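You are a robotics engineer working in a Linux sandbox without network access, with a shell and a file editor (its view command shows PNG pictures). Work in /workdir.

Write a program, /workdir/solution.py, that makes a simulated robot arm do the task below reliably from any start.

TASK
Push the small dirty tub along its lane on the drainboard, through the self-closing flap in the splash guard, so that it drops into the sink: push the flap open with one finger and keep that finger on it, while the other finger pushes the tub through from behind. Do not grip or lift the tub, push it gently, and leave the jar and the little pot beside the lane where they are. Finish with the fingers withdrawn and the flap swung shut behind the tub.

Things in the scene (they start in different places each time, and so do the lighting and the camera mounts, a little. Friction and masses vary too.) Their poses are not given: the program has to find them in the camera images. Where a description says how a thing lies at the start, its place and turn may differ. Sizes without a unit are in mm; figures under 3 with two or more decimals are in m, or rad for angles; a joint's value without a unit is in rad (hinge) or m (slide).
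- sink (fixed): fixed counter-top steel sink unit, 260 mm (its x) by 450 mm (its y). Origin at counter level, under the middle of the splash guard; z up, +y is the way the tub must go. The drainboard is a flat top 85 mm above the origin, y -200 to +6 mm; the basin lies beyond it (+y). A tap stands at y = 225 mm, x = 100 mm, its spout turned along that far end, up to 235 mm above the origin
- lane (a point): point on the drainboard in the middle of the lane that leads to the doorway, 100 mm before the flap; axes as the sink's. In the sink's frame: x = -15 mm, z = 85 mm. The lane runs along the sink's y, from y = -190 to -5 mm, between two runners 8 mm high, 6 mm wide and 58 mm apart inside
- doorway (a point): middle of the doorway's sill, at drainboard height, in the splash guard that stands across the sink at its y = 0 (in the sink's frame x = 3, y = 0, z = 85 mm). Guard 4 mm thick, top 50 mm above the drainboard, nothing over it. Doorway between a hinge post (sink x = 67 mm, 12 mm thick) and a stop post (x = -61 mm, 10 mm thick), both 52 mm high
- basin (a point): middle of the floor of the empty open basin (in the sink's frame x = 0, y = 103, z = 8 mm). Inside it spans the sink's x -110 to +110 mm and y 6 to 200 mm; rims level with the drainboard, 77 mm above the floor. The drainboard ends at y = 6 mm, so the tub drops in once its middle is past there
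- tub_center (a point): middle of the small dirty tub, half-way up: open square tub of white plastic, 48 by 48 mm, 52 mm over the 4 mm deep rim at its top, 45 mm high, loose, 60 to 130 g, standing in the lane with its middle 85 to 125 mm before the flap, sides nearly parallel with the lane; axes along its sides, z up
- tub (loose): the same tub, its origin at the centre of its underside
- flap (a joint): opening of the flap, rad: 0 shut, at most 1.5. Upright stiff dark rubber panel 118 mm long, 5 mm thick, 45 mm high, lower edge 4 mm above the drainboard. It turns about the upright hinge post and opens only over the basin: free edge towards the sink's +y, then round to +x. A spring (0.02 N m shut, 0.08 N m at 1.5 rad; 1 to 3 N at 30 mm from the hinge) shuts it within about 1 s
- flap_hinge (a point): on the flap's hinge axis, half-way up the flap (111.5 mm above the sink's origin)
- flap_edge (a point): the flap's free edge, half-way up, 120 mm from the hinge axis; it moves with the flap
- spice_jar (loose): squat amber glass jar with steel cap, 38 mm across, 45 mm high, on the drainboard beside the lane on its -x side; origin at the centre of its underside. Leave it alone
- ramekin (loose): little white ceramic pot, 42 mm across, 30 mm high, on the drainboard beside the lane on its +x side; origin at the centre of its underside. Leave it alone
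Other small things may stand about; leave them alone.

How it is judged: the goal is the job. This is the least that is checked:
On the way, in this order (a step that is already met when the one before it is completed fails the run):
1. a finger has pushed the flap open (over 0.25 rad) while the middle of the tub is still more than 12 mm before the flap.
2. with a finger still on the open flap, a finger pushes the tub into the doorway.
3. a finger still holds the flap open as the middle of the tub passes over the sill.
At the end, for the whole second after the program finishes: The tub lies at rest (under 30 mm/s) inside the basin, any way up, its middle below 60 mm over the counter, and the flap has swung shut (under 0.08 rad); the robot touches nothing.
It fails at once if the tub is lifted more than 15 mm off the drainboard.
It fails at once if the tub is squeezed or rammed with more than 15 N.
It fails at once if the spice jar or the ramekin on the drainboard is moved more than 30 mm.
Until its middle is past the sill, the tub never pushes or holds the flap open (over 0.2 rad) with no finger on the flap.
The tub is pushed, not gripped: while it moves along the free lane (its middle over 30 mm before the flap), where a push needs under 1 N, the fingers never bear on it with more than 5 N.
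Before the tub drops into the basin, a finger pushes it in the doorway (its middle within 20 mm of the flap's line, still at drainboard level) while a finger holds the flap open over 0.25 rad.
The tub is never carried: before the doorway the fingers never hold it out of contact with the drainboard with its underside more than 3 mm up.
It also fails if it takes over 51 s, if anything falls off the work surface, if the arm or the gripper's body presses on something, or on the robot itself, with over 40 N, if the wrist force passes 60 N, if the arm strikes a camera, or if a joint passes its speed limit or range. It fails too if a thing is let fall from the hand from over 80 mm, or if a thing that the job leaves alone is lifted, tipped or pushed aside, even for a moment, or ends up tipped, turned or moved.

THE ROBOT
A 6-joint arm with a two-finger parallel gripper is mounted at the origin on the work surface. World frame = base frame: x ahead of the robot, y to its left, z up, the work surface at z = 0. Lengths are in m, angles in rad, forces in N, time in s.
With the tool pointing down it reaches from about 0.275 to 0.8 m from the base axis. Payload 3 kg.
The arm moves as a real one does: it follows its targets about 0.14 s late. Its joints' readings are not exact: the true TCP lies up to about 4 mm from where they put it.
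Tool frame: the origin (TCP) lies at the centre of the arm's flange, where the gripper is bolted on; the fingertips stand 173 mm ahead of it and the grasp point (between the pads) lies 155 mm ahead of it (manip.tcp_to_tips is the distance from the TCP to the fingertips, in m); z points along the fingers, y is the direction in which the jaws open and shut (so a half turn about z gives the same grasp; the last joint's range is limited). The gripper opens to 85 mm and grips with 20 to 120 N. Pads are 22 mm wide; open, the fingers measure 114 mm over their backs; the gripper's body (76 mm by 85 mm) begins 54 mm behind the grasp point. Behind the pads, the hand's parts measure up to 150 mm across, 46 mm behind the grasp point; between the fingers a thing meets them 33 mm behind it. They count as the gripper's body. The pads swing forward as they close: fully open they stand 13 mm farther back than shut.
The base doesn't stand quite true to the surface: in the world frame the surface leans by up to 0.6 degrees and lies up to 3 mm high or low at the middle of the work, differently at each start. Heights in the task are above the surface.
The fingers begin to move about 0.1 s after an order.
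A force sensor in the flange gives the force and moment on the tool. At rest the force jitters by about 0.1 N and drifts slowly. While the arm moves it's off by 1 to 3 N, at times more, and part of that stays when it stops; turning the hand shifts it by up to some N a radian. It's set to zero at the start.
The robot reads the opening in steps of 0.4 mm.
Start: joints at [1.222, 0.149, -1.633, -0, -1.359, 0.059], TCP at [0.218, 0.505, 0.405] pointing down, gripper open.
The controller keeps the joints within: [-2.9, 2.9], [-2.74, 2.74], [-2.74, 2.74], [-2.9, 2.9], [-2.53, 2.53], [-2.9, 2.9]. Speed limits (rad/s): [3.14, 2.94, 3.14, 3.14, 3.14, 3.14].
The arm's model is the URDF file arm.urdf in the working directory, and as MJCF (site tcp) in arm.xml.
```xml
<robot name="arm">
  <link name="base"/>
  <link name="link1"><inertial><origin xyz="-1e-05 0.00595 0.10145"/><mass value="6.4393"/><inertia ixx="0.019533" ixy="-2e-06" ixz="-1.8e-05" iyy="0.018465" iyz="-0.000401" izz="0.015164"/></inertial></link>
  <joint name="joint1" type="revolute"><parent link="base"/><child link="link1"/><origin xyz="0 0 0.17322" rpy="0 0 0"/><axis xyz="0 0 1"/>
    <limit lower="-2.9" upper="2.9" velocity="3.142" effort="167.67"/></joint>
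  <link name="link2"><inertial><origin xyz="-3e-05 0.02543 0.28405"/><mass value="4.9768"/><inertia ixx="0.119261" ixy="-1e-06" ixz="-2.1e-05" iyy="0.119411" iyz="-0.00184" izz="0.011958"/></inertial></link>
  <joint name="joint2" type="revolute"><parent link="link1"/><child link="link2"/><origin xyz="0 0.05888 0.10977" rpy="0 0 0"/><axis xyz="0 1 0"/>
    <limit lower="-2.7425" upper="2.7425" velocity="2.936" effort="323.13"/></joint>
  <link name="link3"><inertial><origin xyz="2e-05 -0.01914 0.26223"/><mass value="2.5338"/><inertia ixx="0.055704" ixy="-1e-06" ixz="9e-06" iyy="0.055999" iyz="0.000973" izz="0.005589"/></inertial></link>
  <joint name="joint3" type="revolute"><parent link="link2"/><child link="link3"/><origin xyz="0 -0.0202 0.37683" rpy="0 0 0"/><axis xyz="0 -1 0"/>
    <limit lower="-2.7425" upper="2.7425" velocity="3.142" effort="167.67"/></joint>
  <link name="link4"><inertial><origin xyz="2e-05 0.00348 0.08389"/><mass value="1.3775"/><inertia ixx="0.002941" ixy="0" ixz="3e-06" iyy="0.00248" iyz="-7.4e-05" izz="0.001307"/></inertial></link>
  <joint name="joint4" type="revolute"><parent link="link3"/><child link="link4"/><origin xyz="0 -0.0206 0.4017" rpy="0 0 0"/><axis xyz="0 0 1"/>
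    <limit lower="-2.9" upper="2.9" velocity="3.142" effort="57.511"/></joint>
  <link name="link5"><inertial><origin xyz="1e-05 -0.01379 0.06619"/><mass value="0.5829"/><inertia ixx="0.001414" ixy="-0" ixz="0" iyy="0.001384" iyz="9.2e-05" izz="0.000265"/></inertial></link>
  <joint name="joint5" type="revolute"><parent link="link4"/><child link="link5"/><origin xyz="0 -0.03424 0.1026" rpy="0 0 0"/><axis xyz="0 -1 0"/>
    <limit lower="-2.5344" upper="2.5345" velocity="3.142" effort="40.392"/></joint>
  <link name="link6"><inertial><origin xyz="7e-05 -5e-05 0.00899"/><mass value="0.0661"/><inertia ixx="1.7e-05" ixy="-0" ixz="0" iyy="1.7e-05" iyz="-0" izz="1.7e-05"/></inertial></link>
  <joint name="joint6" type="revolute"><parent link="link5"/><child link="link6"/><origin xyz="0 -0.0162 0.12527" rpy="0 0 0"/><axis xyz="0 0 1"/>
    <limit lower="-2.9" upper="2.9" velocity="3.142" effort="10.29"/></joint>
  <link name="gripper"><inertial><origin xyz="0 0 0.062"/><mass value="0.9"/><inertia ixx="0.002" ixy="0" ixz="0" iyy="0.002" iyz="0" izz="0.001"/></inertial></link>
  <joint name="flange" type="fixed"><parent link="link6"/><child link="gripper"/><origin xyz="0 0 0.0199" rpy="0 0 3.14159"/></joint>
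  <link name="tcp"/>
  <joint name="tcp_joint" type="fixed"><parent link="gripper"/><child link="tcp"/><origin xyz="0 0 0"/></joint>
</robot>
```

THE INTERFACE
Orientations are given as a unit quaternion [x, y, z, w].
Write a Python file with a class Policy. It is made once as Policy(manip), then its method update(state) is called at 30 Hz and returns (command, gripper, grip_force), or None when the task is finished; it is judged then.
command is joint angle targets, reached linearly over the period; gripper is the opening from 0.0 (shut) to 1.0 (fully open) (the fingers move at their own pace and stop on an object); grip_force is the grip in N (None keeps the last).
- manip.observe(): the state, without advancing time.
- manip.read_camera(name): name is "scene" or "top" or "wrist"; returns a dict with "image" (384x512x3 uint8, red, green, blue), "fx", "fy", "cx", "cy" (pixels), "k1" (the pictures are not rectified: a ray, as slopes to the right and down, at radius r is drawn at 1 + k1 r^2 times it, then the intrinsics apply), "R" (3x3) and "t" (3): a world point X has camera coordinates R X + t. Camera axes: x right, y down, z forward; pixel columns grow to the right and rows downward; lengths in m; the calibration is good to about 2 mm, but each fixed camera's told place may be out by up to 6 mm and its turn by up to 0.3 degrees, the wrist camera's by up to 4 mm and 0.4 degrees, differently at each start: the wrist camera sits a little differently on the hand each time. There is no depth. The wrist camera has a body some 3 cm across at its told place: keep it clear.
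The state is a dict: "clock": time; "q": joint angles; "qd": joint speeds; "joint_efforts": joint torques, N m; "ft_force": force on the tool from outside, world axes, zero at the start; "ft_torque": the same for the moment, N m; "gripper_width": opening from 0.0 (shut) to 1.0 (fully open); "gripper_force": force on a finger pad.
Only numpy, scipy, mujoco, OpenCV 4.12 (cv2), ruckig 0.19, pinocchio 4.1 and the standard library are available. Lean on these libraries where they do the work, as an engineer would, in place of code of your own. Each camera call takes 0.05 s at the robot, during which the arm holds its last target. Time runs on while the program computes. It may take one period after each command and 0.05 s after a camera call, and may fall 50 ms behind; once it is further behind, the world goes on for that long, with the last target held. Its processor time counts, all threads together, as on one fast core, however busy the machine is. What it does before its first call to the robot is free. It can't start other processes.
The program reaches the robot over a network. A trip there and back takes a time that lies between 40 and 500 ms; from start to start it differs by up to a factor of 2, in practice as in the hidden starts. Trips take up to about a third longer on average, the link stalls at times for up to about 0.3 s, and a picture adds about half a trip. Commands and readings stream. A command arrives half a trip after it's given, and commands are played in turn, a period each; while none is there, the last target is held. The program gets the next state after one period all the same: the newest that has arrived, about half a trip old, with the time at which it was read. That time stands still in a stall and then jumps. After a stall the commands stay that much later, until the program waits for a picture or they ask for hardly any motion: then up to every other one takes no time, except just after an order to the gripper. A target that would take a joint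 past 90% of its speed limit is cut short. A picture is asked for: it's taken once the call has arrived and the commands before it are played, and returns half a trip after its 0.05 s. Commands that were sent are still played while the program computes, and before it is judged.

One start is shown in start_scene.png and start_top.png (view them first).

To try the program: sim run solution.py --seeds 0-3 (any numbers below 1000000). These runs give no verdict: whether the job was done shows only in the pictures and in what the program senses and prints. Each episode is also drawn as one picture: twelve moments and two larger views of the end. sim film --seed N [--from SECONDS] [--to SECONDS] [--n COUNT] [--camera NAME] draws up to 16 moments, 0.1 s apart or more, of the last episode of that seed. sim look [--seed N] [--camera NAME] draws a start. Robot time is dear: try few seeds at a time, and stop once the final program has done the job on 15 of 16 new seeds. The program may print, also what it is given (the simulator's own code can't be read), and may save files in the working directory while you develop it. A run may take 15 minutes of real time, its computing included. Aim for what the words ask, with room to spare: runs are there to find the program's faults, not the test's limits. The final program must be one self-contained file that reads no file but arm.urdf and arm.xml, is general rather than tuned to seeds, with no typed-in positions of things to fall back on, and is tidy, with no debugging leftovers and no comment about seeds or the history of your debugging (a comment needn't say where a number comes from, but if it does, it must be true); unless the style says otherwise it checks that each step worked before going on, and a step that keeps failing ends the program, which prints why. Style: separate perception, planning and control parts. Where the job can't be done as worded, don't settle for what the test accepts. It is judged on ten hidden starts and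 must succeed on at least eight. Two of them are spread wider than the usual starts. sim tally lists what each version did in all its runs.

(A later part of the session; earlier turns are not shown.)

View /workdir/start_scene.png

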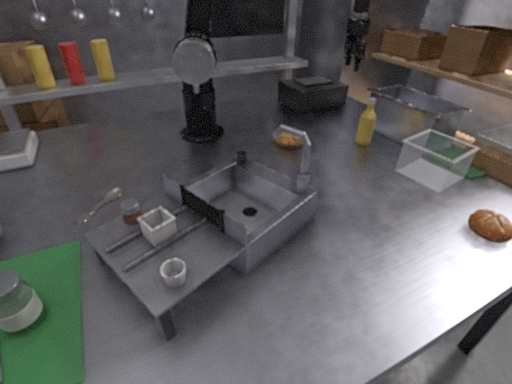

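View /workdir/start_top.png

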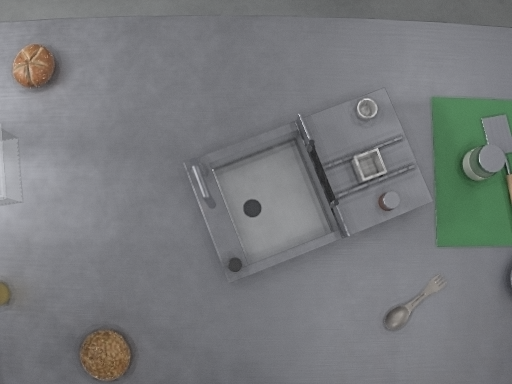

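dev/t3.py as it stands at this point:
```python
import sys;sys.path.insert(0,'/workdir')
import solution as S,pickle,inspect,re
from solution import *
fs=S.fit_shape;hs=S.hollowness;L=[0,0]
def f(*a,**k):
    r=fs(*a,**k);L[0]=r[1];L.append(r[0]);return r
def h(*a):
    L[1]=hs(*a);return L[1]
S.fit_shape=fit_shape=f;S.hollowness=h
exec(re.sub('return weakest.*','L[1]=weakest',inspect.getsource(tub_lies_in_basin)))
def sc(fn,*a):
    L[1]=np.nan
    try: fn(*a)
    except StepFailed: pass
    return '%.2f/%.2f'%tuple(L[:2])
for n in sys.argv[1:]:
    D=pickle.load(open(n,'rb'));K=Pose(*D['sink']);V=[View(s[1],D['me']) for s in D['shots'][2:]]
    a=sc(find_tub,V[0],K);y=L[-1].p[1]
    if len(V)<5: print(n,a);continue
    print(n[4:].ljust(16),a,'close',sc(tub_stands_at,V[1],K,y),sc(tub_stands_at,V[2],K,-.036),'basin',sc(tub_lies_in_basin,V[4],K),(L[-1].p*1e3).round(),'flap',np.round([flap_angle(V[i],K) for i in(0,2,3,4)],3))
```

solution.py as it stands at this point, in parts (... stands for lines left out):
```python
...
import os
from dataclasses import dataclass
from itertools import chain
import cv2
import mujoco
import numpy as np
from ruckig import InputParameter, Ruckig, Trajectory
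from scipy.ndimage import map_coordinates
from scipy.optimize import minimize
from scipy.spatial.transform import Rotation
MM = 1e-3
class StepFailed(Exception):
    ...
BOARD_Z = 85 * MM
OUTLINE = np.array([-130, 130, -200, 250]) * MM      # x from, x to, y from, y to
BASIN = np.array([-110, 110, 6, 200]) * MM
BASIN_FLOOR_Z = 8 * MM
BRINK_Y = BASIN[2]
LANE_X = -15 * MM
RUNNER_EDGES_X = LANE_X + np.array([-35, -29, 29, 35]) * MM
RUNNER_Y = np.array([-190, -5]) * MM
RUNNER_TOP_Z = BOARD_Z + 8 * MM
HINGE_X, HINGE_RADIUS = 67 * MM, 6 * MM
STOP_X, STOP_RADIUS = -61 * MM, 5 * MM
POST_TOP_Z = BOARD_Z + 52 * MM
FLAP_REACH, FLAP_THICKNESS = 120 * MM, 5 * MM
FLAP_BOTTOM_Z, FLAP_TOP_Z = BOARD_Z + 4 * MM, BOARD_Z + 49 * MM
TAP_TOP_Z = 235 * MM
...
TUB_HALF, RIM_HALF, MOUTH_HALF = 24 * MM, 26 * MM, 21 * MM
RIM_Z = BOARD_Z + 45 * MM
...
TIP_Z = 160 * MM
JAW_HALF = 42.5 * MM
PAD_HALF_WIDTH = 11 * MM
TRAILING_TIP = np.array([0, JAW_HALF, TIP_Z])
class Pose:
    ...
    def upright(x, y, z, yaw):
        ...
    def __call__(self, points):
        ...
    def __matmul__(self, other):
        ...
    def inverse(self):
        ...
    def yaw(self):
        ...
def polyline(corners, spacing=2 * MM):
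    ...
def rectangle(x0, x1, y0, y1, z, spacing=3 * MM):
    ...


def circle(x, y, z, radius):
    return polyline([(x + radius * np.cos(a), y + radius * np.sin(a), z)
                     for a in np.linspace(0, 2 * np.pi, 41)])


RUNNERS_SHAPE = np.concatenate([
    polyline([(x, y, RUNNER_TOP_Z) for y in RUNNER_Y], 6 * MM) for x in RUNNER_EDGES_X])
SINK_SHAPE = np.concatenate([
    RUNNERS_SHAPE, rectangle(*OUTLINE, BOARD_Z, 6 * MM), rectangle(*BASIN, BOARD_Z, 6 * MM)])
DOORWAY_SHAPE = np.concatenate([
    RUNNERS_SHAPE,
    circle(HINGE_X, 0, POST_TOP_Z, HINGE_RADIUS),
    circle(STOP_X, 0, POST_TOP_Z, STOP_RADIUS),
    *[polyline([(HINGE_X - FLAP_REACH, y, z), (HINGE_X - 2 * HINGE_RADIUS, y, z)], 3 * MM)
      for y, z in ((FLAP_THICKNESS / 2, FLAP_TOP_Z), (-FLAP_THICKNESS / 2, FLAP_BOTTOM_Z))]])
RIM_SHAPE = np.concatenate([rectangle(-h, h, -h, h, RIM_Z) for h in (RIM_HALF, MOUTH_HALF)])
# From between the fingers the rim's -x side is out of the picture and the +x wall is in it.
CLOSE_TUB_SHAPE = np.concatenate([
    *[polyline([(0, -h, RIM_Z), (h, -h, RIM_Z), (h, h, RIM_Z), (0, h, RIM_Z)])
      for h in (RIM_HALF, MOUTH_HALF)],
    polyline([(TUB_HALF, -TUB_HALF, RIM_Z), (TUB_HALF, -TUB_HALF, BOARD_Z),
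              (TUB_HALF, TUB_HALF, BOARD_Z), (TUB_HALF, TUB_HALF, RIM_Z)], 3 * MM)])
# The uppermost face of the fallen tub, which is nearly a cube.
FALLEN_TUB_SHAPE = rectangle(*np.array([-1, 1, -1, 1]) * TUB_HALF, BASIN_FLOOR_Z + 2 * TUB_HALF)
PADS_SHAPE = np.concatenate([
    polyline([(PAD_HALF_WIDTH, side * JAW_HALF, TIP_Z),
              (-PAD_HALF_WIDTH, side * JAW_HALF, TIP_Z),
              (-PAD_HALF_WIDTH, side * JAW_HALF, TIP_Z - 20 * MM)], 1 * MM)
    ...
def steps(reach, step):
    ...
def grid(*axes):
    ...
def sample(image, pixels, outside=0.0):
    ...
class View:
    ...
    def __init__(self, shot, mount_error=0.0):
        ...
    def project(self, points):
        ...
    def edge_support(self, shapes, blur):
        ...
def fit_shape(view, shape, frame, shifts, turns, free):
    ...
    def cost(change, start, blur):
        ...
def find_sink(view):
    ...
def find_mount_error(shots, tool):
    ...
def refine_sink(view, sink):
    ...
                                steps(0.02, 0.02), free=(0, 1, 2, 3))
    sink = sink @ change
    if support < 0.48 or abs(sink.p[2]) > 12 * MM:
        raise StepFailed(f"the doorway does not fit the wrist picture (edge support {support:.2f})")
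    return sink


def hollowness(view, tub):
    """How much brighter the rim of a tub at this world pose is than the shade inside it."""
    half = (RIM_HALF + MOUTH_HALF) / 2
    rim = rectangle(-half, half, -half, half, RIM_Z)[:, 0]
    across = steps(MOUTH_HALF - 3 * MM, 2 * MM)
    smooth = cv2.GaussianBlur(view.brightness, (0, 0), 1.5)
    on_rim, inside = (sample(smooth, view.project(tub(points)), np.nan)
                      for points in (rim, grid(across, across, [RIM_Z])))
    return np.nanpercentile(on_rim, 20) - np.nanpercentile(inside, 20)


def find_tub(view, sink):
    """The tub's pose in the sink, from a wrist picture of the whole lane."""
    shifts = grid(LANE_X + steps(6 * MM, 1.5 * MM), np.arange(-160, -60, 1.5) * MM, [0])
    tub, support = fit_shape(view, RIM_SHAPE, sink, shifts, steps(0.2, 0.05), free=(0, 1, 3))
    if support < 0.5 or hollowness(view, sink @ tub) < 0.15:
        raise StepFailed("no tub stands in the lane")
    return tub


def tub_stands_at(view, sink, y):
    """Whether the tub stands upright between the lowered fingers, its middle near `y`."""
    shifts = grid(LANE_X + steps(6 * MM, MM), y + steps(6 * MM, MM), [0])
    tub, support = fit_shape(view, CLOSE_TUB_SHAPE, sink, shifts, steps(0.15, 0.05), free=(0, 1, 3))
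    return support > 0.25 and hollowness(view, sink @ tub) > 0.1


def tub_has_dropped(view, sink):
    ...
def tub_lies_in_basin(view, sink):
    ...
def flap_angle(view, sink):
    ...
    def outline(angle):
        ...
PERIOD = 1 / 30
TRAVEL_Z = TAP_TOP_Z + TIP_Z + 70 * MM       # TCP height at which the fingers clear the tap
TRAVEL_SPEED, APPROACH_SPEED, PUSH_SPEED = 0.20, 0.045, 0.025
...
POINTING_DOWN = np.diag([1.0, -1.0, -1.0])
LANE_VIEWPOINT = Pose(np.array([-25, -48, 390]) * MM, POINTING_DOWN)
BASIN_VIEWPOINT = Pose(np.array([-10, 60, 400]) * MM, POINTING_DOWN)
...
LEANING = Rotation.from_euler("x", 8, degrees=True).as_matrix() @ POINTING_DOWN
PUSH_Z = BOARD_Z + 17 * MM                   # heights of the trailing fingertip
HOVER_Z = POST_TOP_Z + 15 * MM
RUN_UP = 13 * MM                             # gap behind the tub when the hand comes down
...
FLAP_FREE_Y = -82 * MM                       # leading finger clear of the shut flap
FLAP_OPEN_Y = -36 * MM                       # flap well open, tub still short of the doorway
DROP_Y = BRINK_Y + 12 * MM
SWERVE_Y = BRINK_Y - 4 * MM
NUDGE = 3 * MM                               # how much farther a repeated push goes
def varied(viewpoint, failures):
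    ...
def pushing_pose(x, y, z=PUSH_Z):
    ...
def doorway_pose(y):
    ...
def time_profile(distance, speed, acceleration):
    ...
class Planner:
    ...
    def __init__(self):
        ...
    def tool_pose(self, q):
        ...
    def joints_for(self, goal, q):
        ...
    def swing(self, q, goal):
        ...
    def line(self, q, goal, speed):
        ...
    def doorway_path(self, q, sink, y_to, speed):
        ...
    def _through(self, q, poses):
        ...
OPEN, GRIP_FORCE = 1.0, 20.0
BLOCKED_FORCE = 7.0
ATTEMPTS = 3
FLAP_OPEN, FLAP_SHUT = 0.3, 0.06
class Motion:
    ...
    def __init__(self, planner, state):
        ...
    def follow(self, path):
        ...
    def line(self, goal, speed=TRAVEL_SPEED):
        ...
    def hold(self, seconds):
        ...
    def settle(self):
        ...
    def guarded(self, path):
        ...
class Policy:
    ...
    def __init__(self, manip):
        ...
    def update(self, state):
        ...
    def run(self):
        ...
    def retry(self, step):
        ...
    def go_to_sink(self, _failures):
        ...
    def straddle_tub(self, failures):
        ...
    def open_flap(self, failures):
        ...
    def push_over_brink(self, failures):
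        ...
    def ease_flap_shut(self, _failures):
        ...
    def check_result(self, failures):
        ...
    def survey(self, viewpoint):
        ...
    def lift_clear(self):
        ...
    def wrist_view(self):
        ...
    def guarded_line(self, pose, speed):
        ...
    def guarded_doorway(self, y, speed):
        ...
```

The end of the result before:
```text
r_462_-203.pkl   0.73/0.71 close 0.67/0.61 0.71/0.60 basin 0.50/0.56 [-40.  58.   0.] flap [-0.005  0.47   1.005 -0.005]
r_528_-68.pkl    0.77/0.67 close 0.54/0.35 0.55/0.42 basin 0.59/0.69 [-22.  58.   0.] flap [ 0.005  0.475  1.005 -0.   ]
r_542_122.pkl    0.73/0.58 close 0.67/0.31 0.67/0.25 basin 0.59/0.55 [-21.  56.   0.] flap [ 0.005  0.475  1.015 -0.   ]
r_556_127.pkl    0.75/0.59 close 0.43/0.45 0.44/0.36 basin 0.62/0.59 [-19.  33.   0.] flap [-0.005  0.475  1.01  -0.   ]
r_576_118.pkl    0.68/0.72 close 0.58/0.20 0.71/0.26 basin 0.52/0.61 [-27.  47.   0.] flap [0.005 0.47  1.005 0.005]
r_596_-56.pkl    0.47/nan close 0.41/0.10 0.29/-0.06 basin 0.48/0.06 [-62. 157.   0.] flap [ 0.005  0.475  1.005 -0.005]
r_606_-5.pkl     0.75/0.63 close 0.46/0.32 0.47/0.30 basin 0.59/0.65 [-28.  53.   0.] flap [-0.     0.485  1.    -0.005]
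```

```bash
cd /workdir; python3 - <<'E'
s=open('solution.py').read()
s=s.replace('''    half = (RIM_HALF + MOUTH_HALF) / 2
    rim = rectangle(-half, half, -half, half, RIM_Z)[:, 0]
''','''    rim = near_rim((RIM_HALF + MOUTH_HALF) / 2)[:, 0]
''').replace("np.nanpercentile(on_rim, 20) - np.nanpercentile(inside, 20)","np.nanpercentile(on_rim, 25) - np.nanpercentile(inside, 15)")
s=s.replace('''    *[polyline([(0, -h, RIM_Z), (h, -h, RIM_Z), (h, h, RIM_Z), (0, h, RIM_Z)])
      for h in (RIM_HALF, MOUTH_HALF)],
''','''    near_rim(RIM_HALF), near_rim(MOUTH_HALF),
''')
s=s.replace('''RUNNERS_SHAPE = np''','''def near_rim(h):
    """The +x half of a square of half width h on the tub's top."""
    return polyline([(0, -h, RIM_Z), (h, -h, RIM_Z), (h, h, RIM_Z), (0, h, RIM_Z)])


RUNNERS_SHAPE = np''',1)
s=s.replace("if support < 0.5 or hollowness(view, sink @ tub) < 0.15:","if hollowness(view, sink @ tub) < 0.25 or support < 0.5:")
open('solution.py','w').write(s)
E
python3 dev/t3.py dev/r_*.pkl
cat > dev/t4.py <<'E'
import sys;sys.path.insert(0,'/workdir')
from solution import *
P=Planner();q0=np.array([1.222,0.149,-1.633,0,-1.359,0.059]);mx=0;zmin=9;bad=0
for x,y,a in grid([.36,.55,.72],[-.32,0,.3],[-1.2,-.6,0,.6,1.2]):
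    K=Pose.upright(x,y,0,a);h,t=P.tool_pose(q0),K@LANE_VIEWPOINT;h.p[2]=t.p[2]=TRAVEL_Z
    try:
        Q=P.line(q0,h,.2);sw=P.swing(Q[-1],t);Q+=sw;zmin=min(zmin,*[P.tool_pose(q)(TRAILING_TIP)[2] for q in sw])
        for g in(LANE_VIEWPOINT,pushing_pose(-.015,-.15,HOVER_Z),pushing_pose(-.015,-.15),doorway_pose(DROP_Y),BASIN_VIEWPOINT):Q+=P.line(Q[-1],K@g,.2)
        mx=max(mx,abs(np.diff(Q,axis=0)).max()*30)
    except StepFailed as e: print(x,y,a,e)
print(mx,zmin)
E
python3 dev/t4.py
```

```text
r_462_-203.pkl   0.73/0.75 close 0.67/0.79 0.71/0.78 basin 0.50/0.56 [-40.  58.   0.] flap [-0.005  0.47   1.005 -0.005]
r_528_-68.pkl    0.77/0.72 close 0.54/0.38 0.55/0.48 basin 0.59/0.69 [-22.  58.   0.] flap [ 0.005  0.475  1.005 -0.   ]
r_542_122.pkl    0.73/0.64 close 0.67/0.86 0.67/0.78 basin 0.59/0.55 [-21.  56.   0.] flap [ 0.005  0.475  1.015 -0.   ]
r_556_127.pkl    0.75/0.62 close 0.43/0.52 0.44/0.47 basin 0.62/0.59 [-19.  33.   0.] flap [-0.005  0.475  1.01  -0.   ]
r_576_118.pkl    0.68/0.76 close 0.58/0.80 0.71/0.82 basin 0.52/0.61 [-27.  47.   0.] flap [0.005 0.47  1.005 0.005]
r_596_-56.pkl    0.47/-0.13 close 0.41/0.39 0.29/0.16 basin 0.48/0.06 [-62. 157.   0.] flap [ 0.005  0.475  1.005 -0.005]
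r_606_-5.pkl     0.75/0.67 close 0.46/0.35 0.47/0.38 basin 0.59/0.65 [-28.  53.   0.] flap [-0.     0.485  1.    -0.005]
0.72 -0.32 0.6 the arm cannot reach [ 0.749 -0.4    0.366]
0.72 -0.32 1.2 the arm cannot reach [ 0.756 -0.361  0.465]
0.72 0.0 1.2 the arm cannot reach [ 0.844 -0.066  0.327]
0.72 0.3 1.2 the arm cannot reach [0.815 0.243 0.348]
1.2972575269147468 0.30499855035761303
```

```bash
cd /workdir; python3 - <<'E'
s=open('solution.py').read()
i=s.index('def hollowness');j=s.index('def find_tub(')
s=s[:i]+'''def hollowness(view, tub):
    """How much the rim of a tub at this world pose outshines the shade inside it.

    The dimmest of the three sides nearer the camera counts.
    """
    def brightness(points, percentile):
        values = sample(smooth, view.project(tub(points)), np.nan)
        return np.nanpercentile(values, percentile)

    smooth = cv2.GaussianBlur(view.brightness, (0, 0), 1.5)
    half = (RIM_HALF + MOUTH_HALF) / 2
    across = steps(MOUTH_HALF - 3 * MM, 2 * MM)
    rim = min(brightness(grid(xs, ys, [RIM_Z]), 50)
              for xs, ys in (([half], across), (across, [-half]), (across, [half])))
    return rim - brightness(grid(across, across, [RIM_Z]), 30)


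'''+s[j:]
s=s.replace("hollowness(view, sink @ tub) < 0.25 or support < 0.5","hollowness(view, sink @ tub) < 0.15 or support < 0.45")
open('solution.py','w').write(s)
E
python3 dev/t3.py dev/r_*.pkl
```

```text
r_462_-203.pkl   0.73/0.62 close 0.67/0.63 0.71/0.54 basin 0.50/0.56 [-40.  58.   0.] flap [-0.005  0.47   1.005 -0.005]
r_528_-68.pkl    0.77/0.57 close 0.54/0.34 0.55/0.34 basin 0.59/0.69 [-22.  58.   0.] flap [ 0.005  0.475  1.005 -0.   ]
r_542_122.pkl    0.73/0.51 close 0.67/0.32 0.67/0.33 basin 0.59/0.55 [-21.  56.   0.] flap [ 0.005  0.475  1.015 -0.   ]
r_556_127.pkl    0.75/0.52 close 0.43/0.35 0.44/0.20 basin 0.62/0.59 [-19.  33.   0.] flap [-0.005  0.475  1.01  -0.   ]
r_576_118.pkl    0.68/0.65 close 0.58/0.57 0.71/0.54 basin 0.52/0.61 [-27.  47.   0.] flap [0.005 0.47  1.005 0.005]
r_596_-56.pkl    0.47/-0.15 close 0.41/-0.05 0.29/-0.22 basin 0.48/0.06 [-62. 157.   0.] flap [ 0.005  0.475  1.005 -0.005]
r_606_-5.pkl     0.75/0.57 close 0.46/0.24 0.47/0.19 basin 0.59/0.65 [-28.  53.   0.] flap [-0.     0.485  1.    -0.005]
```

```bash
cd /workdir; sed -i 's/hollowness(view, sink @ tub) > 0.1$/hollowness(view, sink @ tub) > 0.05/' solution.py; cat solution.py; sim run solution.py --seeds 1000-1003
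```

```text
"""Push the tub along its lane and through the self-closing flap into the sink.

The open hand straddles the tub with its jaws in line with the lane and moves
towards the basin: the leading finger opens the flap and holds it, the trailing
finger pushes the tub from behind.

Parts: geometry, perception, planning, control.  Units are m, rad, s and N.
"""
import os
from dataclasses import dataclass
from itertools import chain

import cv2
import mujoco
import numpy as np
from ruckig import InputParameter, Ruckig, Trajectory
from scipy.ndimage import map_coordinates
from scipy.optimize import minimize
from scipy.spatial.transform import Rotation

MM = 1e-3


class StepFailed(Exception):
    """A step did not work; the message says why."""


# ------------------------------------------------------------------ geometry

# The sink unit, in its own frame.
BOARD_Z = 85 * MM
OUTLINE = np.array([-130, 130, -200, 250]) * MM      # x from, x to, y from, y to
BASIN = np.array([-110, 110, 6, 200]) * MM
BASIN_FLOOR_Z = 8 * MM
BRINK_Y = BASIN[2]
LANE_X = -15 * MM
RUNNER_EDGES_X = LANE_X + np.array([-35, -29, 29, 35]) * MM
RUNNER_Y = np.array([-190, -5]) * MM
RUNNER_TOP_Z = BOARD_Z + 8 * MM
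HINGE_X, HINGE_RADIUS = 67 * MM, 6 * MM
STOP_X, STOP_RADIUS = -61 * MM, 5 * MM
POST_TOP_Z = BOARD_Z + 52 * MM
FLAP_REACH, FLAP_THICKNESS = 120 * MM, 5 * MM
FLAP_BOTTOM_Z, FLAP_TOP_Z = BOARD_Z + 4 * MM, BOARD_Z + 49 * MM
TAP_TOP_Z = 235 * MM

# The tub: half widths of its body, its rim and its mouth.
TUB_HALF, RIM_HALF, MOUTH_HALF = 24 * MM, 26 * MM, 21 * MM
RIM_Z = BOARD_Z + 45 * MM

# The fully open hand, in the tool frame.
TIP_Z = 160 * MM
JAW_HALF = 42.5 * MM
PAD_HALF_WIDTH = 11 * MM
TRAILING_TIP = np.array([0, JAW_HALF, TIP_Z])


@dataclass
class Pose:
    """A rigid frame; calling it maps points from that frame to its parent."""
    p: np.ndarray
    R: np.ndarray

    @staticmethod
    def upright(x, y, z, yaw):
        c, s = np.cos(yaw), np.sin(yaw)
        return Pose(np.array([x, y, z]), np.array([[c, -s, 0], [s, c, 0], [0, 0, 1]]))

    def __call__(self, points):
        return np.asarray(points) @ self.R.T + self.p

    def __matmul__(self, other):
        return Pose(self(other.p), self.R @ other.R)

    def inverse(self):
        return Pose(-self.R.T @ self.p, self.R.T)

    @property
    def yaw(self):
        return np.arctan2(self.R[1, 0], self.R[0, 0])


# ---------------------------------------------------------------- perception
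# A shape is an array (n, 2, 3) of short edge pieces, each a pair of points.

def polyline(corners, spacing=2 * MM):
    pieces = []
    for a, b in zip(corners[:-1], corners[1:]):
        count = max(1, round(np.linalg.norm(np.subtract(b, a)) / spacing))
        points = np.linspace(a, b, count + 1)
        pieces.append(np.stack([points[:-1], points[1:]], axis=1))
    return np.concatenate(pieces)


def rectangle(x0, x1, y0, y1, z, spacing=3 * MM):
    return polyline([(x0, y0, z), (x1, y0, z), (x1, y1, z), (x0, y1, z), (x0, y0, z)], spacing)


def circle(x, y, z, radius):
    return polyline([(x + radius * np.cos(a), y + radius * np.sin(a), z)
                     for a in np.linspace(0, 2 * np.pi, 41)])


def near_rim(h):
    """The +x half of a square of half width h on the tub's top."""
    return polyline([(0, -h, RIM_Z), (h, -h, RIM_Z), (h, h, RIM_Z), (0, h, RIM_Z)])


RUNNERS_SHAPE = np.concatenate([
    polyline([(x, y, RUNNER_TOP_Z) for y in RUNNER_Y], 6 * MM) for x in RUNNER_EDGES_X])
SINK_SHAPE = np.concatenate([
    RUNNERS_SHAPE, rectangle(*OUTLINE, BOARD_Z, 6 * MM), rectangle(*BASIN, BOARD_Z, 6 * MM)])
DOORWAY_SHAPE = np.concatenate([
    RUNNERS_SHAPE,
    circle(HINGE_X, 0, POST_TOP_Z, HINGE_RADIUS),
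    circle(STOP_X, 0, POST_TOP_Z, STOP_RADIUS),
    *[polyline([(HINGE_X - FLAP_REACH, y, z), (HINGE_X - 2 * HINGE_RADIUS, y, z)], 3 * MM)
      for y, z in ((FLAP_THICKNESS / 2, FLAP_TOP_Z), (-FLAP_THICKNESS / 2, FLAP_BOTTOM_Z))]])
RIM_SHAPE = np.concatenate([rectangle(-h, h, -h, h, RIM_Z) for h in (RIM_HALF, MOUTH_HALF)])
# From between the fingers the rim's -x side is out of the picture and the +x wall is in it.
CLOSE_TUB_SHAPE = np.concatenate([
    near_rim(RIM_HALF), near_rim(MOUTH_HALF),
    polyline([(TUB_HALF, -TUB_HALF, RIM_Z), (TUB_HALF, -TUB_HALF, BOARD_Z),
              (TUB_HALF, TUB_HALF, BOARD_Z), (TUB_HALF, TUB_HALF, RIM_Z)], 3 * MM)])
# The uppermost face of the fallen tub, which is nearly a cube.
FALLEN_TUB_SHAPE = rectangle(*np.array([-1, 1, -1, 1]) * TUB_HALF, BASIN_FLOOR_Z + 2 * TUB_HALF)
PADS_SHAPE = np.concatenate([
    polyline([(PAD_HALF_WIDTH, side * JAW_HALF, TIP_Z),
              (-PAD_HALF_WIDTH, side * JAW_HALF, TIP_Z),
              (-PAD_HALF_WIDTH, side * JAW_HALF, TIP_Z - 20 * MM)], 1 * MM)
    for side in (-1, 1)])


def steps(reach, step):
    """Values from -reach to +reach."""
    count = round(reach / step)
    return np.arange(-count, count + 1) * step


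def grid(*axes):
    return np.stack(np.meshgrid(*axes), axis=-1).reshape(-1, len(axes))


def sample(image, pixels, outside=0.0):
    return map_coordinates(image, [pixels[..., 1], pixels[..., 0]], order=1, cval=outside)


class View:
    """One picture, as log brightness, with its camera model."""

    def __init__(self, shot, mount_error=0.0):
        self.R = np.asarray(shot["R"], float)
        self.t = np.asarray(shot["t"], float) + mount_error
        self.eye = -self.R.T @ self.t
        self.focal = np.array([shot["fx"], shot["fy"]])
        self.centre = np.array([shot["cx"], shot["cy"]])
        self.k1 = shot["k1"]
        gray = cv2.cvtColor(np.asarray(shot["image"]), cv2.COLOR_RGB2GRAY)
        self.brightness = np.log(gray.astype(np.float32) + 20)
        self._gradients = {}

    def project(self, points):
        local = points @ self.R.T + self.t
        slopes = local[..., :2] / local[..., 2:]
        r2 = np.sum(slopes ** 2, axis=-1, keepdims=True)
        return slopes * (1 + self.k1 * r2) * self.focal + self.centre

    def edge_support(self, shapes, blur):
        """How well picture edges follow shapes (..., n, 2, 3) in the world, from 0 to 1."""
        if blur not in self._gradients:
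            smooth = cv2.GaussianBlur(self.brightness, (0, 0), blur)
            self._gradients[blur] = [g * blur for g in np.gradient(smooth)]
        ends = self.project(shapes)
        along = ends[..., 1, :] - ends[..., 0, :]
        along /= np.linalg.norm(along, axis=-1, keepdims=True)
        gy, gx = (sample(g, ends.mean(axis=-2)) for g in self._gradients[blur])
        across = gx * along[..., 1] - gy * along[..., 0]
        strength = np.hypot(gx, gy) + 1e-9
        return np.mean(across ** 2 / (strength * (strength + 0.03)), axis=-1)


def fit_shape(view, shape, frame, shifts, turns, free):
    """Lay a shape, given in `frame`, on the picture's edges.

    Tries every shift with every turn, then polishes the best few in the `free`
    ones of (x, y, z, yaw).  Returns the pose within `frame` and its support.
    """
    trials = []
    for turn in turns:
        turned = Pose.upright(0, 0, 0, turn)(shape)
        support = view.edge_support(frame(turned + shifts[:, None, None]), blur=1.8)
        trials += [(support[i], np.append(shifts[i], turn)) for i in np.argsort(support)[-4:]]
    trials.sort(key=lambda trial: -trial[0])
    basis = np.diag([MM, MM, MM, 0.01])[list(free)]
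    simplex = np.vstack([np.zeros(len(free)), np.eye(len(free))])

    def cost(change, start, blur):
        return -view.edge_support(frame(Pose.upright(*(start + change @ basis))(shape)), blur)

    fits = []
    for _, values in trials[:4]:
        for blur in (1.8, 0.9):
            best = minimize(cost, simplex[0], (values, blur), method="Nelder-Mead",
                            options=dict(initial_simplex=simplex * blur, xatol=0.1, fatol=1e-3))
            values = values + best.x @ basis
        fits.append((Pose.upright(*values), -best.fun))
    return max(fits, key=lambda fit: fit[1])


def find_sink(view):
    """The sink's pose from the top camera, searched over the whole reach and all headings."""
    cell = 4 * MM
    xs, ys = np.arange(-0.1, 1.1, cell), np.arange(-0.8, 0.8, cell)
    plane = np.dstack([*np.meshgrid(xs, ys), np.full((len(ys), len(xs)), BOARD_Z)])
    plan = sample(cv2.GaussianBlur(view.brightness, (0, 0), 0.7), view.project(plane), np.nan)
    gradient = np.nan_to_num(cv2.Sobel(plan, -1, 1, 0) + 1j * cv2.Sobel(plan, -1, 0, 1)) / 8
    # Squaring keeps an edge's direction and forgets which side is the brighter.
    edges = gradient ** 2 / (np.abs(gradient) ** 2 + 0.025 ** 2)
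    edges = np.dstack([edges.real, edges.imag]).astype(np.float32)

    half = int(np.linalg.norm(SINK_SHAPE[..., :2], axis=-1).max() / cell) + 2
    matches = []
    for yaw in np.radians(np.arange(-180, 180, 2.5)):
        template = np.zeros((2 * half + 1, 2 * half + 1, 2), np.float32)
        ends = Pose.upright(0, 0, 0, yaw)(SINK_SHAPE)[..., :2] / cell + half
        across = -np.exp(2j * np.angle((ends[:, 1] - ends[:, 0]) @ [1, 1j]))
        for (a, b), value in zip(np.rint(ends * 16).astype(int).tolist(), across):
            cv2.line(template, a, b, (value.real, value.imag), shift=4)
        _, peak, _, (col, row) = cv2.minMaxLoc(cv2.matchTemplate(edges, template, cv2.TM_CCORR))
        matches.append((peak / np.sum(template ** 2), xs[col + half], ys[row + half], yaw))
    _, x, y, yaw = max(matches)

    rough = Pose.upright(x, y, 0, yaw)
    near = steps(cell, cell / 2)
    change, support = fit_shape(view, SINK_SHAPE, rough, grid(near, near, [0]),
                                steps(0.02, 0.02), free=(0, 1, 3))
    if support < 0.33:
        raise StepFailed(f"no sink in the top picture (edge support {support:.2f})")
    return rough @ change


def find_mount_error(shots, tool):
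    """The wrist camera's misplacement, in its own axes, from where the open pads appear.

    `tool` is the hand's pose in the last shot.  The pads keep their place in
    the picture, so averaging shots from different places fades the background.
    """
    blend = np.mean([shot["image"] for shot in shots], axis=0).astype(np.uint8)
    view = View({**shots[-1], "image": blend})
    near = steps(4.5 * MM, 1.5 * MM)
    change, support = fit_shape(view, PADS_SHAPE, tool, grid(near, near, near), [0], free=(0, 1, 2))
    if support < 0.5 or np.linalg.norm(change.p) > 9 * MM:
        raise StepFailed("the finger pads are not where they belong in the wrist picture")
    return view.R @ tool.R @ change.p


def refine_sink(view, sink):
    """The sink's pose from a wrist picture of the lane and the shut flap."""
    near = steps(21 * MM, 1.5 * MM)
    change, support = fit_shape(view, DOORWAY_SHAPE, sink, grid(near, near, [0]),
                                steps(0.02, 0.02), free=(0, 1, 2, 3))
    sink = sink @ change
    if support < 0.48 or abs(sink.p[2]) > 12 * MM:
        raise StepFailed(f"the doorway does not fit the wrist picture (edge support {support:.2f})")
    return sink


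def hollowness(view, tub):
    """How much the rim of a tub at this world pose outshines the shade inside it.

    The dimmest of the three sides nearer the camera counts.
    """
    def brightness(points, percentile):
        values = sample(smooth, view.project(tub(points)), np.nan)
        return np.nanpercentile(values, percentile)

    smooth = cv2.GaussianBlur(view.brightness, (0, 0), 1.5)
    half = (RIM_HALF + MOUTH_HALF) / 2
    across = steps(MOUTH_HALF - 3 * MM, 2 * MM)
    rim = min(brightness(grid(xs, ys, [RIM_Z]), 50)
              for xs, ys in (([half], across), (across, [-half]), (across, [half])))
    return rim - brightness(grid(across, across, [RIM_Z]), 30)


def find_tub(view, sink):
    """The tub's pose in the sink, from a wrist picture of the whole lane."""
    shifts = grid(LANE_X + steps(6 * MM, 1.5 * MM), np.arange(-160, -60, 1.5) * MM, [0])
    tub, support = fit_shape(view, RIM_SHAPE, sink, shifts, steps(0.2, 0.05), free=(0, 1, 3))
    if hollowness(view, sink @ tub) < 0.15 or support < 0.45:
        raise StepFailed("no tub stands in the lane")
    return tub


def tub_stands_at(view, sink, y):
    """Whether the tub stands upright between the lowered fingers, its middle near `y`."""
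    shifts = grid(LANE_X + steps(6 * MM, MM), y + steps(6 * MM, MM), [0])
    tub, support = fit_shape(view, CLOSE_TUB_SHAPE, sink, shifts, steps(0.15, 0.05), free=(0, 1, 3))
    return support > 0.25 and hollowness(view, sink @ tub) > 0.05


def tub_has_dropped(view, sink):
    """Whether the brink shows between the fingers, where a tub still on it would hide it."""
    brink = polyline([(LANE_X, BRINK_Y, BOARD_Z), (LANE_X + TUB_HALF, BRINK_Y, BOARD_Z)], MM)
    shifts = grid([0], steps(2 * MM, 0.25 * MM), [0])
    return view.edge_support(sink(brink + shifts[:, None, None]), blur=0.9).max() > 0.3


def tub_lies_in_basin(view, sink):
    """Whether a tub-sized block shows on the basin's floor, each side by its top or its foot."""
    shifts = grid(LANE_X + steps(60 * MM, 3 * MM),
                  np.arange(BASIN[2] + TUB_HALF, BASIN[3] - TUB_HALF, 3 * MM), [0])
    tub, _ = fit_shape(view, FALLEN_TUB_SHAPE, sink, shifts, steps(np.pi / 4, 0.13),
                       free=(0, 1, 3))
    squares = np.array([FALLEN_TUB_SHAPE * [size, size, 1] - [0, 0, depth]
                        for size in 1 + steps(0.2, 0.02) for depth in (0, 2 * TUB_HALF)])
    sides = np.split((sink @ tub)(squares), 4, axis=1)
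    weakest = min(view.edge_support(side, blur=0.9).max() for side in sides)
    return weakest > 0.4


def flap_angle(view, sink):
    """How far the flap stands open, from its two upper edges and the lower one in view."""
    def outline(angle):
        flap = sink @ Pose.upright(HINGE_X, 0, 0, -angle)
        near = np.copysign(FLAP_THICKNESS / 2, flap.inverse()(view.eye)[1])
        return flap(np.concatenate([
            polyline([(-2 * HINGE_RADIUS, y, z), (-FLAP_REACH, y, z)])
            for y, z in ((-near, FLAP_TOP_Z), (near, FLAP_TOP_Z), (near, FLAP_BOTTOM_Z))]))

    angles = np.arange(-0.05, 1.5, 0.005)
    support = view.edge_support(np.array([outline(angle) for angle in angles]), blur=1.8)
    return angles[np.argmax(support)]


# ------------------------------------------------------------------ planning

PERIOD = 1 / 30
TRAVEL_Z = TAP_TOP_Z + TIP_Z + 70 * MM       # TCP height at which the fingers clear the tap
TRAVEL_SPEED, APPROACH_SPEED, PUSH_SPEED = 0.20, 0.045, 0.025

# Hand poses in the sink's frame: jaws in line with the lane, camera on the hinge side.
POINTING_DOWN = np.diag([1.0, -1.0, -1.0])
LANE_VIEWPOINT = Pose(np.array([-25, -48, 390]) * MM, POINTING_DOWN)
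BASIN_VIEWPOINT = Pose(np.array([-10, 60, 400]) * MM, POINTING_DOWN)

# The hand leans back so that the fingertip meets the tub's wall low down,
# under the rim, where a push cannot tip it.
LEANING = Rotation.from_euler("x", 8, degrees=True).as_matrix() @ POINTING_DOWN
PUSH_Z = BOARD_Z + 17 * MM                   # heights of the trailing fingertip
HOVER_Z = POST_TOP_Z + 15 * MM
RUN_UP = 13 * MM                             # gap behind the tub when the hand comes down

# Stations along the lane, as the y of the middle of a tub against the trailing finger.
FLAP_FREE_Y = -82 * MM                       # leading finger clear of the shut flap
FLAP_OPEN_Y = -36 * MM                       # flap well open, tub still short of the doorway
DROP_Y = BRINK_Y + 12 * MM
SWERVE_Y = BRINK_Y - 4 * MM
NUDGE = 3 * MM                               # how much farther a repeated push goes


def varied(viewpoint, failures):
    """A slightly different viewpoint for each repeated look."""
    return Pose(viewpoint.p + failures * np.array([-4, -6, 12]) * MM, viewpoint.R)


def pushing_pose(x, y, z=PUSH_Z):
    """The hand, with its trailing fingertip at height z behind a tub whose middle is at x, y."""
    return Pose(np.array([x, y - TUB_HALF, z]) - LEANING @ TRAILING_TIP, LEANING)


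def doorway_pose(y):
    """The hand in the doorway.

    As the tub reaches the brink the hand bends towards the hinge, which opens
    the flap wider for the tumbling tub and keeps the finger off its free edge.
    """
    past = max(0.0, y - SWERVE_Y)
    return pushing_pose(LANE_X + 1.2 * (np.hypot(past, 4 * MM) - 4 * MM), y)


def time_profile(distance, speed, acceleration):
    """The shares of a smooth rest-to-rest move that are done after each period."""
    distance = max(distance, 1e-6)
    request, trajectory = InputParameter(1), Trajectory(1)
    request.current_position, request.target_position = [0.0], [distance]
    request.max_velocity, request.max_acceleration = [speed], [acceleration]
    request.max_jerk = [6 * acceleration]
    Ruckig(1).calculate(request, trajectory)
    times = np.linspace(0, trajectory.duration, int(trajectory.duration / PERIOD) + 2)[1:]
    return [trajectory.at_time(t)[0][0] / distance for t in times]


class Planner:
    """Turns moves of the hand into joint targets, one for each period."""

    def __init__(self):
        beside = os.path.join(os.path.dirname(os.path.abspath(__file__)), "arm.xml")
        self.model = mujoco.MjModel.from_xml_path(beside if os.path.exists(beside) else "arm.xml")
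        self.data = mujoco.MjData(self.model)
        self.tcp = self.data.site("tcp")

    def tool_pose(self, q):
        self.data.qpos[:] = q
        mujoco.mj_kinematics(self.model, self.data)
        return Pose(self.tcp.xpos.copy(), self.tcp.xmat.reshape(3, 3).copy())

    def joints_for(self, goal, q):
        """Inverse kinematics, on the branch of `q`."""
        jacobian = np.zeros((6, 6))
        low, high = self.model.jnt_range.T
        for _ in range(100):
            tool = self.tool_pose(q)
            error = np.r_[goal.p - tool.p, Rotation.from_matrix(goal.R @ tool.R.T).as_rotvec()]
            if np.linalg.norm(error) < 1e-6 and np.all((low + 0.05 < q) & (q < high - 0.05)):
                return q
            mujoco.mj_comPos(self.model, self.data)
            mujoco.mj_jacSite(self.model, self.data, jacobian[:3], jacobian[3:], self.tcp.id)
            change = np.linalg.lstsq(jacobian, error, rcond=1e-3)[0]
            q = q + change / max(1.0, np.abs(change).max() / 0.2)
        raise StepFailed(f"the arm cannot reach {np.round(goal.p, 3)}")

    def swing(self, q, goal):
        """A straight line in joint space."""
        change = self.joints_for(goal, q) - q
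        return [q + share * change for share in time_profile(np.abs(change).max(), 1.0, 2.0)]

    def line(self, q, goal, speed):
        """A straight line of the TCP."""
        start = self.tool_pose(q)
        shift = goal.p - start.p
        turn = Rotation.from_matrix(goal.R @ start.R.T).as_rotvec()
        length = max(np.linalg.norm(shift), TIP_Z * np.linalg.norm(turn))
        return self._through(q, [
            Pose(start.p + share * shift, Rotation.from_rotvec(share * turn).as_matrix() @ start.R)
            for share in time_profile(length, speed, 3 * speed)])

    def doorway_path(self, q, sink, y_to, speed):
        """From the present station in the doorway to another."""
        y_from = (sink.inverse() @ self.tool_pose(q))(TRAILING_TIP)[1] + TUB_HALF
        return self._through(q, [sink @ doorway_pose(y_from + share * (y_to - y_from))
                                 for share in time_profile(abs(y_to - y_from), speed, 4 * speed)])

    def _through(self, q, poses):
        path = []
        for pose in poses:
            q = self.joints_for(pose, q)
            path.append(q)
        return path


# ------------------------------------------------------------------- control

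OPEN, GRIP_FORCE = 1.0, 20.0
BLOCKED_FORCE = 7.0
ATTEMPTS = 3
FLAP_OPEN, FLAP_SHUT = 0.3, 0.06


class Motion:
    """Streams planned paths to the arm.  Each move is a generator of joint targets."""

    def __init__(self, planner, state):
        self.planner = planner
        self.state = state
        self.target = np.array(state["q"], float)

    def follow(self, path):
        for self.target in path:
            yield self.target

    def line(self, goal, speed=TRAVEL_SPEED):
        yield from self.follow(self.planner.line(self.target, goal, speed))

    def hold(self, seconds):
        yield from [self.target] * round(seconds / PERIOD)

    def settle(self):
        """Wait until the readings show the arm at rest on its target."""
        for _ in range(round(3.0 / PERIOD)):
            if (np.abs(self.state["q"] - self.target).max() < 0.004
                    and np.abs(self.state["qd"]).max() < 0.01):
                return
            yield self.target
        raise StepFailed("the arm did not come to rest on its target")

    def guarded(self, path):
        """Follow a path to its end; back away along it if the hand meets resistance."""
        unloaded = np.array(self.state["ft_force"])
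        for target in chain(self.follow(path), self.settle()):
            yield target
            force = np.linalg.norm(self.state["ft_force"] - unloaded)
            if force > BLOCKED_FORCE:
                felt_at = np.argmin(np.linalg.norm(np.array(path) - self.state["q"], axis=1))
                clear = self.planner.tool_pose(path[max(0, felt_at - 8)])
                yield from self.line(clear)
                raise StepFailed(f"the hand met {force:.1f} N of resistance")


class Policy:
    """Runs the steps of the job in order and checks each before going on."""

    def __init__(self, manip):
        self.manip = manip
        self.planner = Planner()
        self.motion = Motion(self.planner, manip.observe())
        self.sink = None
        self.pad_shots = []
        self.mount_error = 0.0
        self.script = self.run()

    def update(self, state):
        self.motion.state = state
        target = next(self.script, None)
        return None if target is None else (target, OPEN, GRIP_FORCE)

    def run(self):
        try:
            for step in (self.go_to_sink, self.straddle_tub, self.open_flap,
                         self.push_over_brink, self.ease_flap_shut, self.check_result):
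                yield from self.retry(step)
            print("Done: the tub is in the basin and the flap is shut.")
        except StepFailed as failure:
            print(f"Stopped: {failure}.")
            yield from self.lift_clear()

    def retry(self, step):
        """Run a step until it works; it is told how often it has failed so far."""
        for failures in range(ATTEMPTS - 1):
            try:
                return (yield from step(failures))
            except StepFailed as failure:
                print(f"Trying again: {failure}.")
                yield from self.motion.hold(0.3)
        yield from step(ATTEMPTS - 1)

    def go_to_sink(self, _failures):
        self.pad_shots.append(self.manip.read_camera("wrist"))
        self.sink = find_sink(View(self.manip.read_camera("top")))
        here, there = self.planner.tool_pose(self.motion.target), self.sink @ LANE_VIEWPOINT
        here.p[2] = there.p[2] = TRAVEL_Z
        yield from self.motion.line(here)
        yield from self.motion.follow(self.planner.swing(self.motion.target, there))

    def straddle_tub(self, failures):
        """Lower one finger behind the tub and the other between the tub and the flap."""
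        yield from self.lift_clear()
        tub = yield from self.survey(varied(LANE_VIEWPOINT, failures))
        x, y, _ = tub.p
        start_y = min(y - RUN_UP, FLAP_FREE_Y)
        yield from self.motion.line(self.sink @ pushing_pose(x, start_y, HOVER_Z))
        yield from self.motion.settle()
        yield from self.guarded_line(pushing_pose(x, start_y), APPROACH_SPEED)
        if not tub_stands_at(self.wrist_view(), self.sink, y):
            raise StepFailed("the tub is not between the fingers")

    def open_flap(self, failures):
        """Push the tub along the lane until the leading finger has opened the flap."""
        y = FLAP_OPEN_Y + failures * NUDGE
        yield from self.guarded_line(doorway_pose(y), PUSH_SPEED)
        view = self.wrist_view()
        angle = flap_angle(view, self.sink)
        if angle < FLAP_OPEN:
            raise StepFailed(f"the finger has not opened the flap ({angle:.2f} rad)")
        if not tub_stands_at(view, self.sink, y):
            raise StepFailed("the tub has not come along the lane with the finger")

    def push_over_brink(self, failures):
        yield from self.guarded_doorway(DROP_Y + failures * NUDGE, PUSH_SPEED)
        yield from self.motion.hold(0.3)
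        if not tub_has_dropped(self.wrist_view(), self.sink):
            raise StepFailed("the tub has not dropped off the drainboard")

    def ease_flap_shut(self, _failures):
        """Back out along the empty lane, so that the flap follows the finger and does not slam."""
        yield from self.guarded_doorway(FLAP_FREE_Y, APPROACH_SPEED)
        yield from self.lift_clear()

    def check_result(self, failures):
        yield from self.motion.line(self.sink @ varied(BASIN_VIEWPOINT, failures))
        yield from self.motion.settle()
        view = self.wrist_view()
        angle = flap_angle(view, self.sink)
        if angle > FLAP_SHUT:
            raise StepFailed(f"the flap has not shut ({angle:.2f} rad)")
        if not tub_lies_in_basin(view, self.sink):
            raise StepFailed("the tub is not to be seen in the basin")

    def survey(self, viewpoint):
        """Measure the sink and the tub from close by, relative to the fingers."""
        yield from self.motion.line(self.sink @ viewpoint)
        yield from self.motion.settle()
        shot = self.manip.read_camera("wrist")
        self.pad_shots.append(shot)
        tool = self.planner.tool_pose(self.manip.observe()["q"])
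        self.mount_error = find_mount_error(self.pad_shots, tool)
        view = View(shot, self.mount_error)
        self.sink = refine_sink(view, self.sink)
        return find_tub(view, self.sink)

    def lift_clear(self):
        """Raise the fingers straight up above the guard, if they are below its top."""
        above = self.planner.tool_pose(self.motion.target)
        tip_z = above(TRAILING_TIP)[2]
        if tip_z < POST_TOP_Z:
            above.p[2] += self.sink.p[2] + HOVER_Z - tip_z
            yield from self.motion.line(above, TRAVEL_SPEED / 2)

    def wrist_view(self):
        return View(self.manip.read_camera("wrist"), self.mount_error)

    def guarded_line(self, pose, speed):
        path = self.planner.line(self.motion.target, self.sink @ pose, speed)
        yield from self.motion.guarded(path)

    def guarded_doorway(self, y, speed):
        path = self.planner.doorway_path(self.motion.target, self.sink, y, speed)
        yield from self.motion.guarded(path)
seed 1000: ran (25.07 s, 2.73 s of it while the program computed)
  peaks (forces smoothed over 0.04 s; joint_speed as a share of its limit): {'wrist_N': 1.06, 'joint_speed': 0.31}
  printed:
    Done: the tub is in the basin and the flap is shut.
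seed 1001: ran (26.02 s, 2.73 s of it while the program computed)
  peaks (forces smoothed over 0.04 s; joint_speed as a share of its limit): {'wrist_N': 1.06, 'joint_speed': 0.31}
  printed:
    Done: the tub is in the basin and the flap is shut.
seed 1002: ran (24.59 s, 2.77 s of it while the program computed)
  peaks (forces smoothed over 0.04 s; joint_speed as a share of its limit): {'wrist_N': 1.1, 'joint_speed': 0.32}
  printed:
    Done: the tub is in the basin and the flap is shut.
seed 1003: ran (25.18 s, 2.73 s of it while the program computed)
  peaks (forces smoothed over 0.04 s; joint_speed as a share of its limit): {'wrist_N': 1.12, 'joint_speed': 0.32}
  printed:
    Done: the tub is in the basin and the flap is shut.
seed 1000 drawn, picture: /workdir/pics/film_15_1000.png
seed 1001 drawn, picture: /workdir/pics/film_15_1001.png
seed 1002 drawn, picture: /workdir/pics/film_15_1002.png
seed 1003 drawn, picture: /workdir/pics/film_15_1003.png
4 run
```

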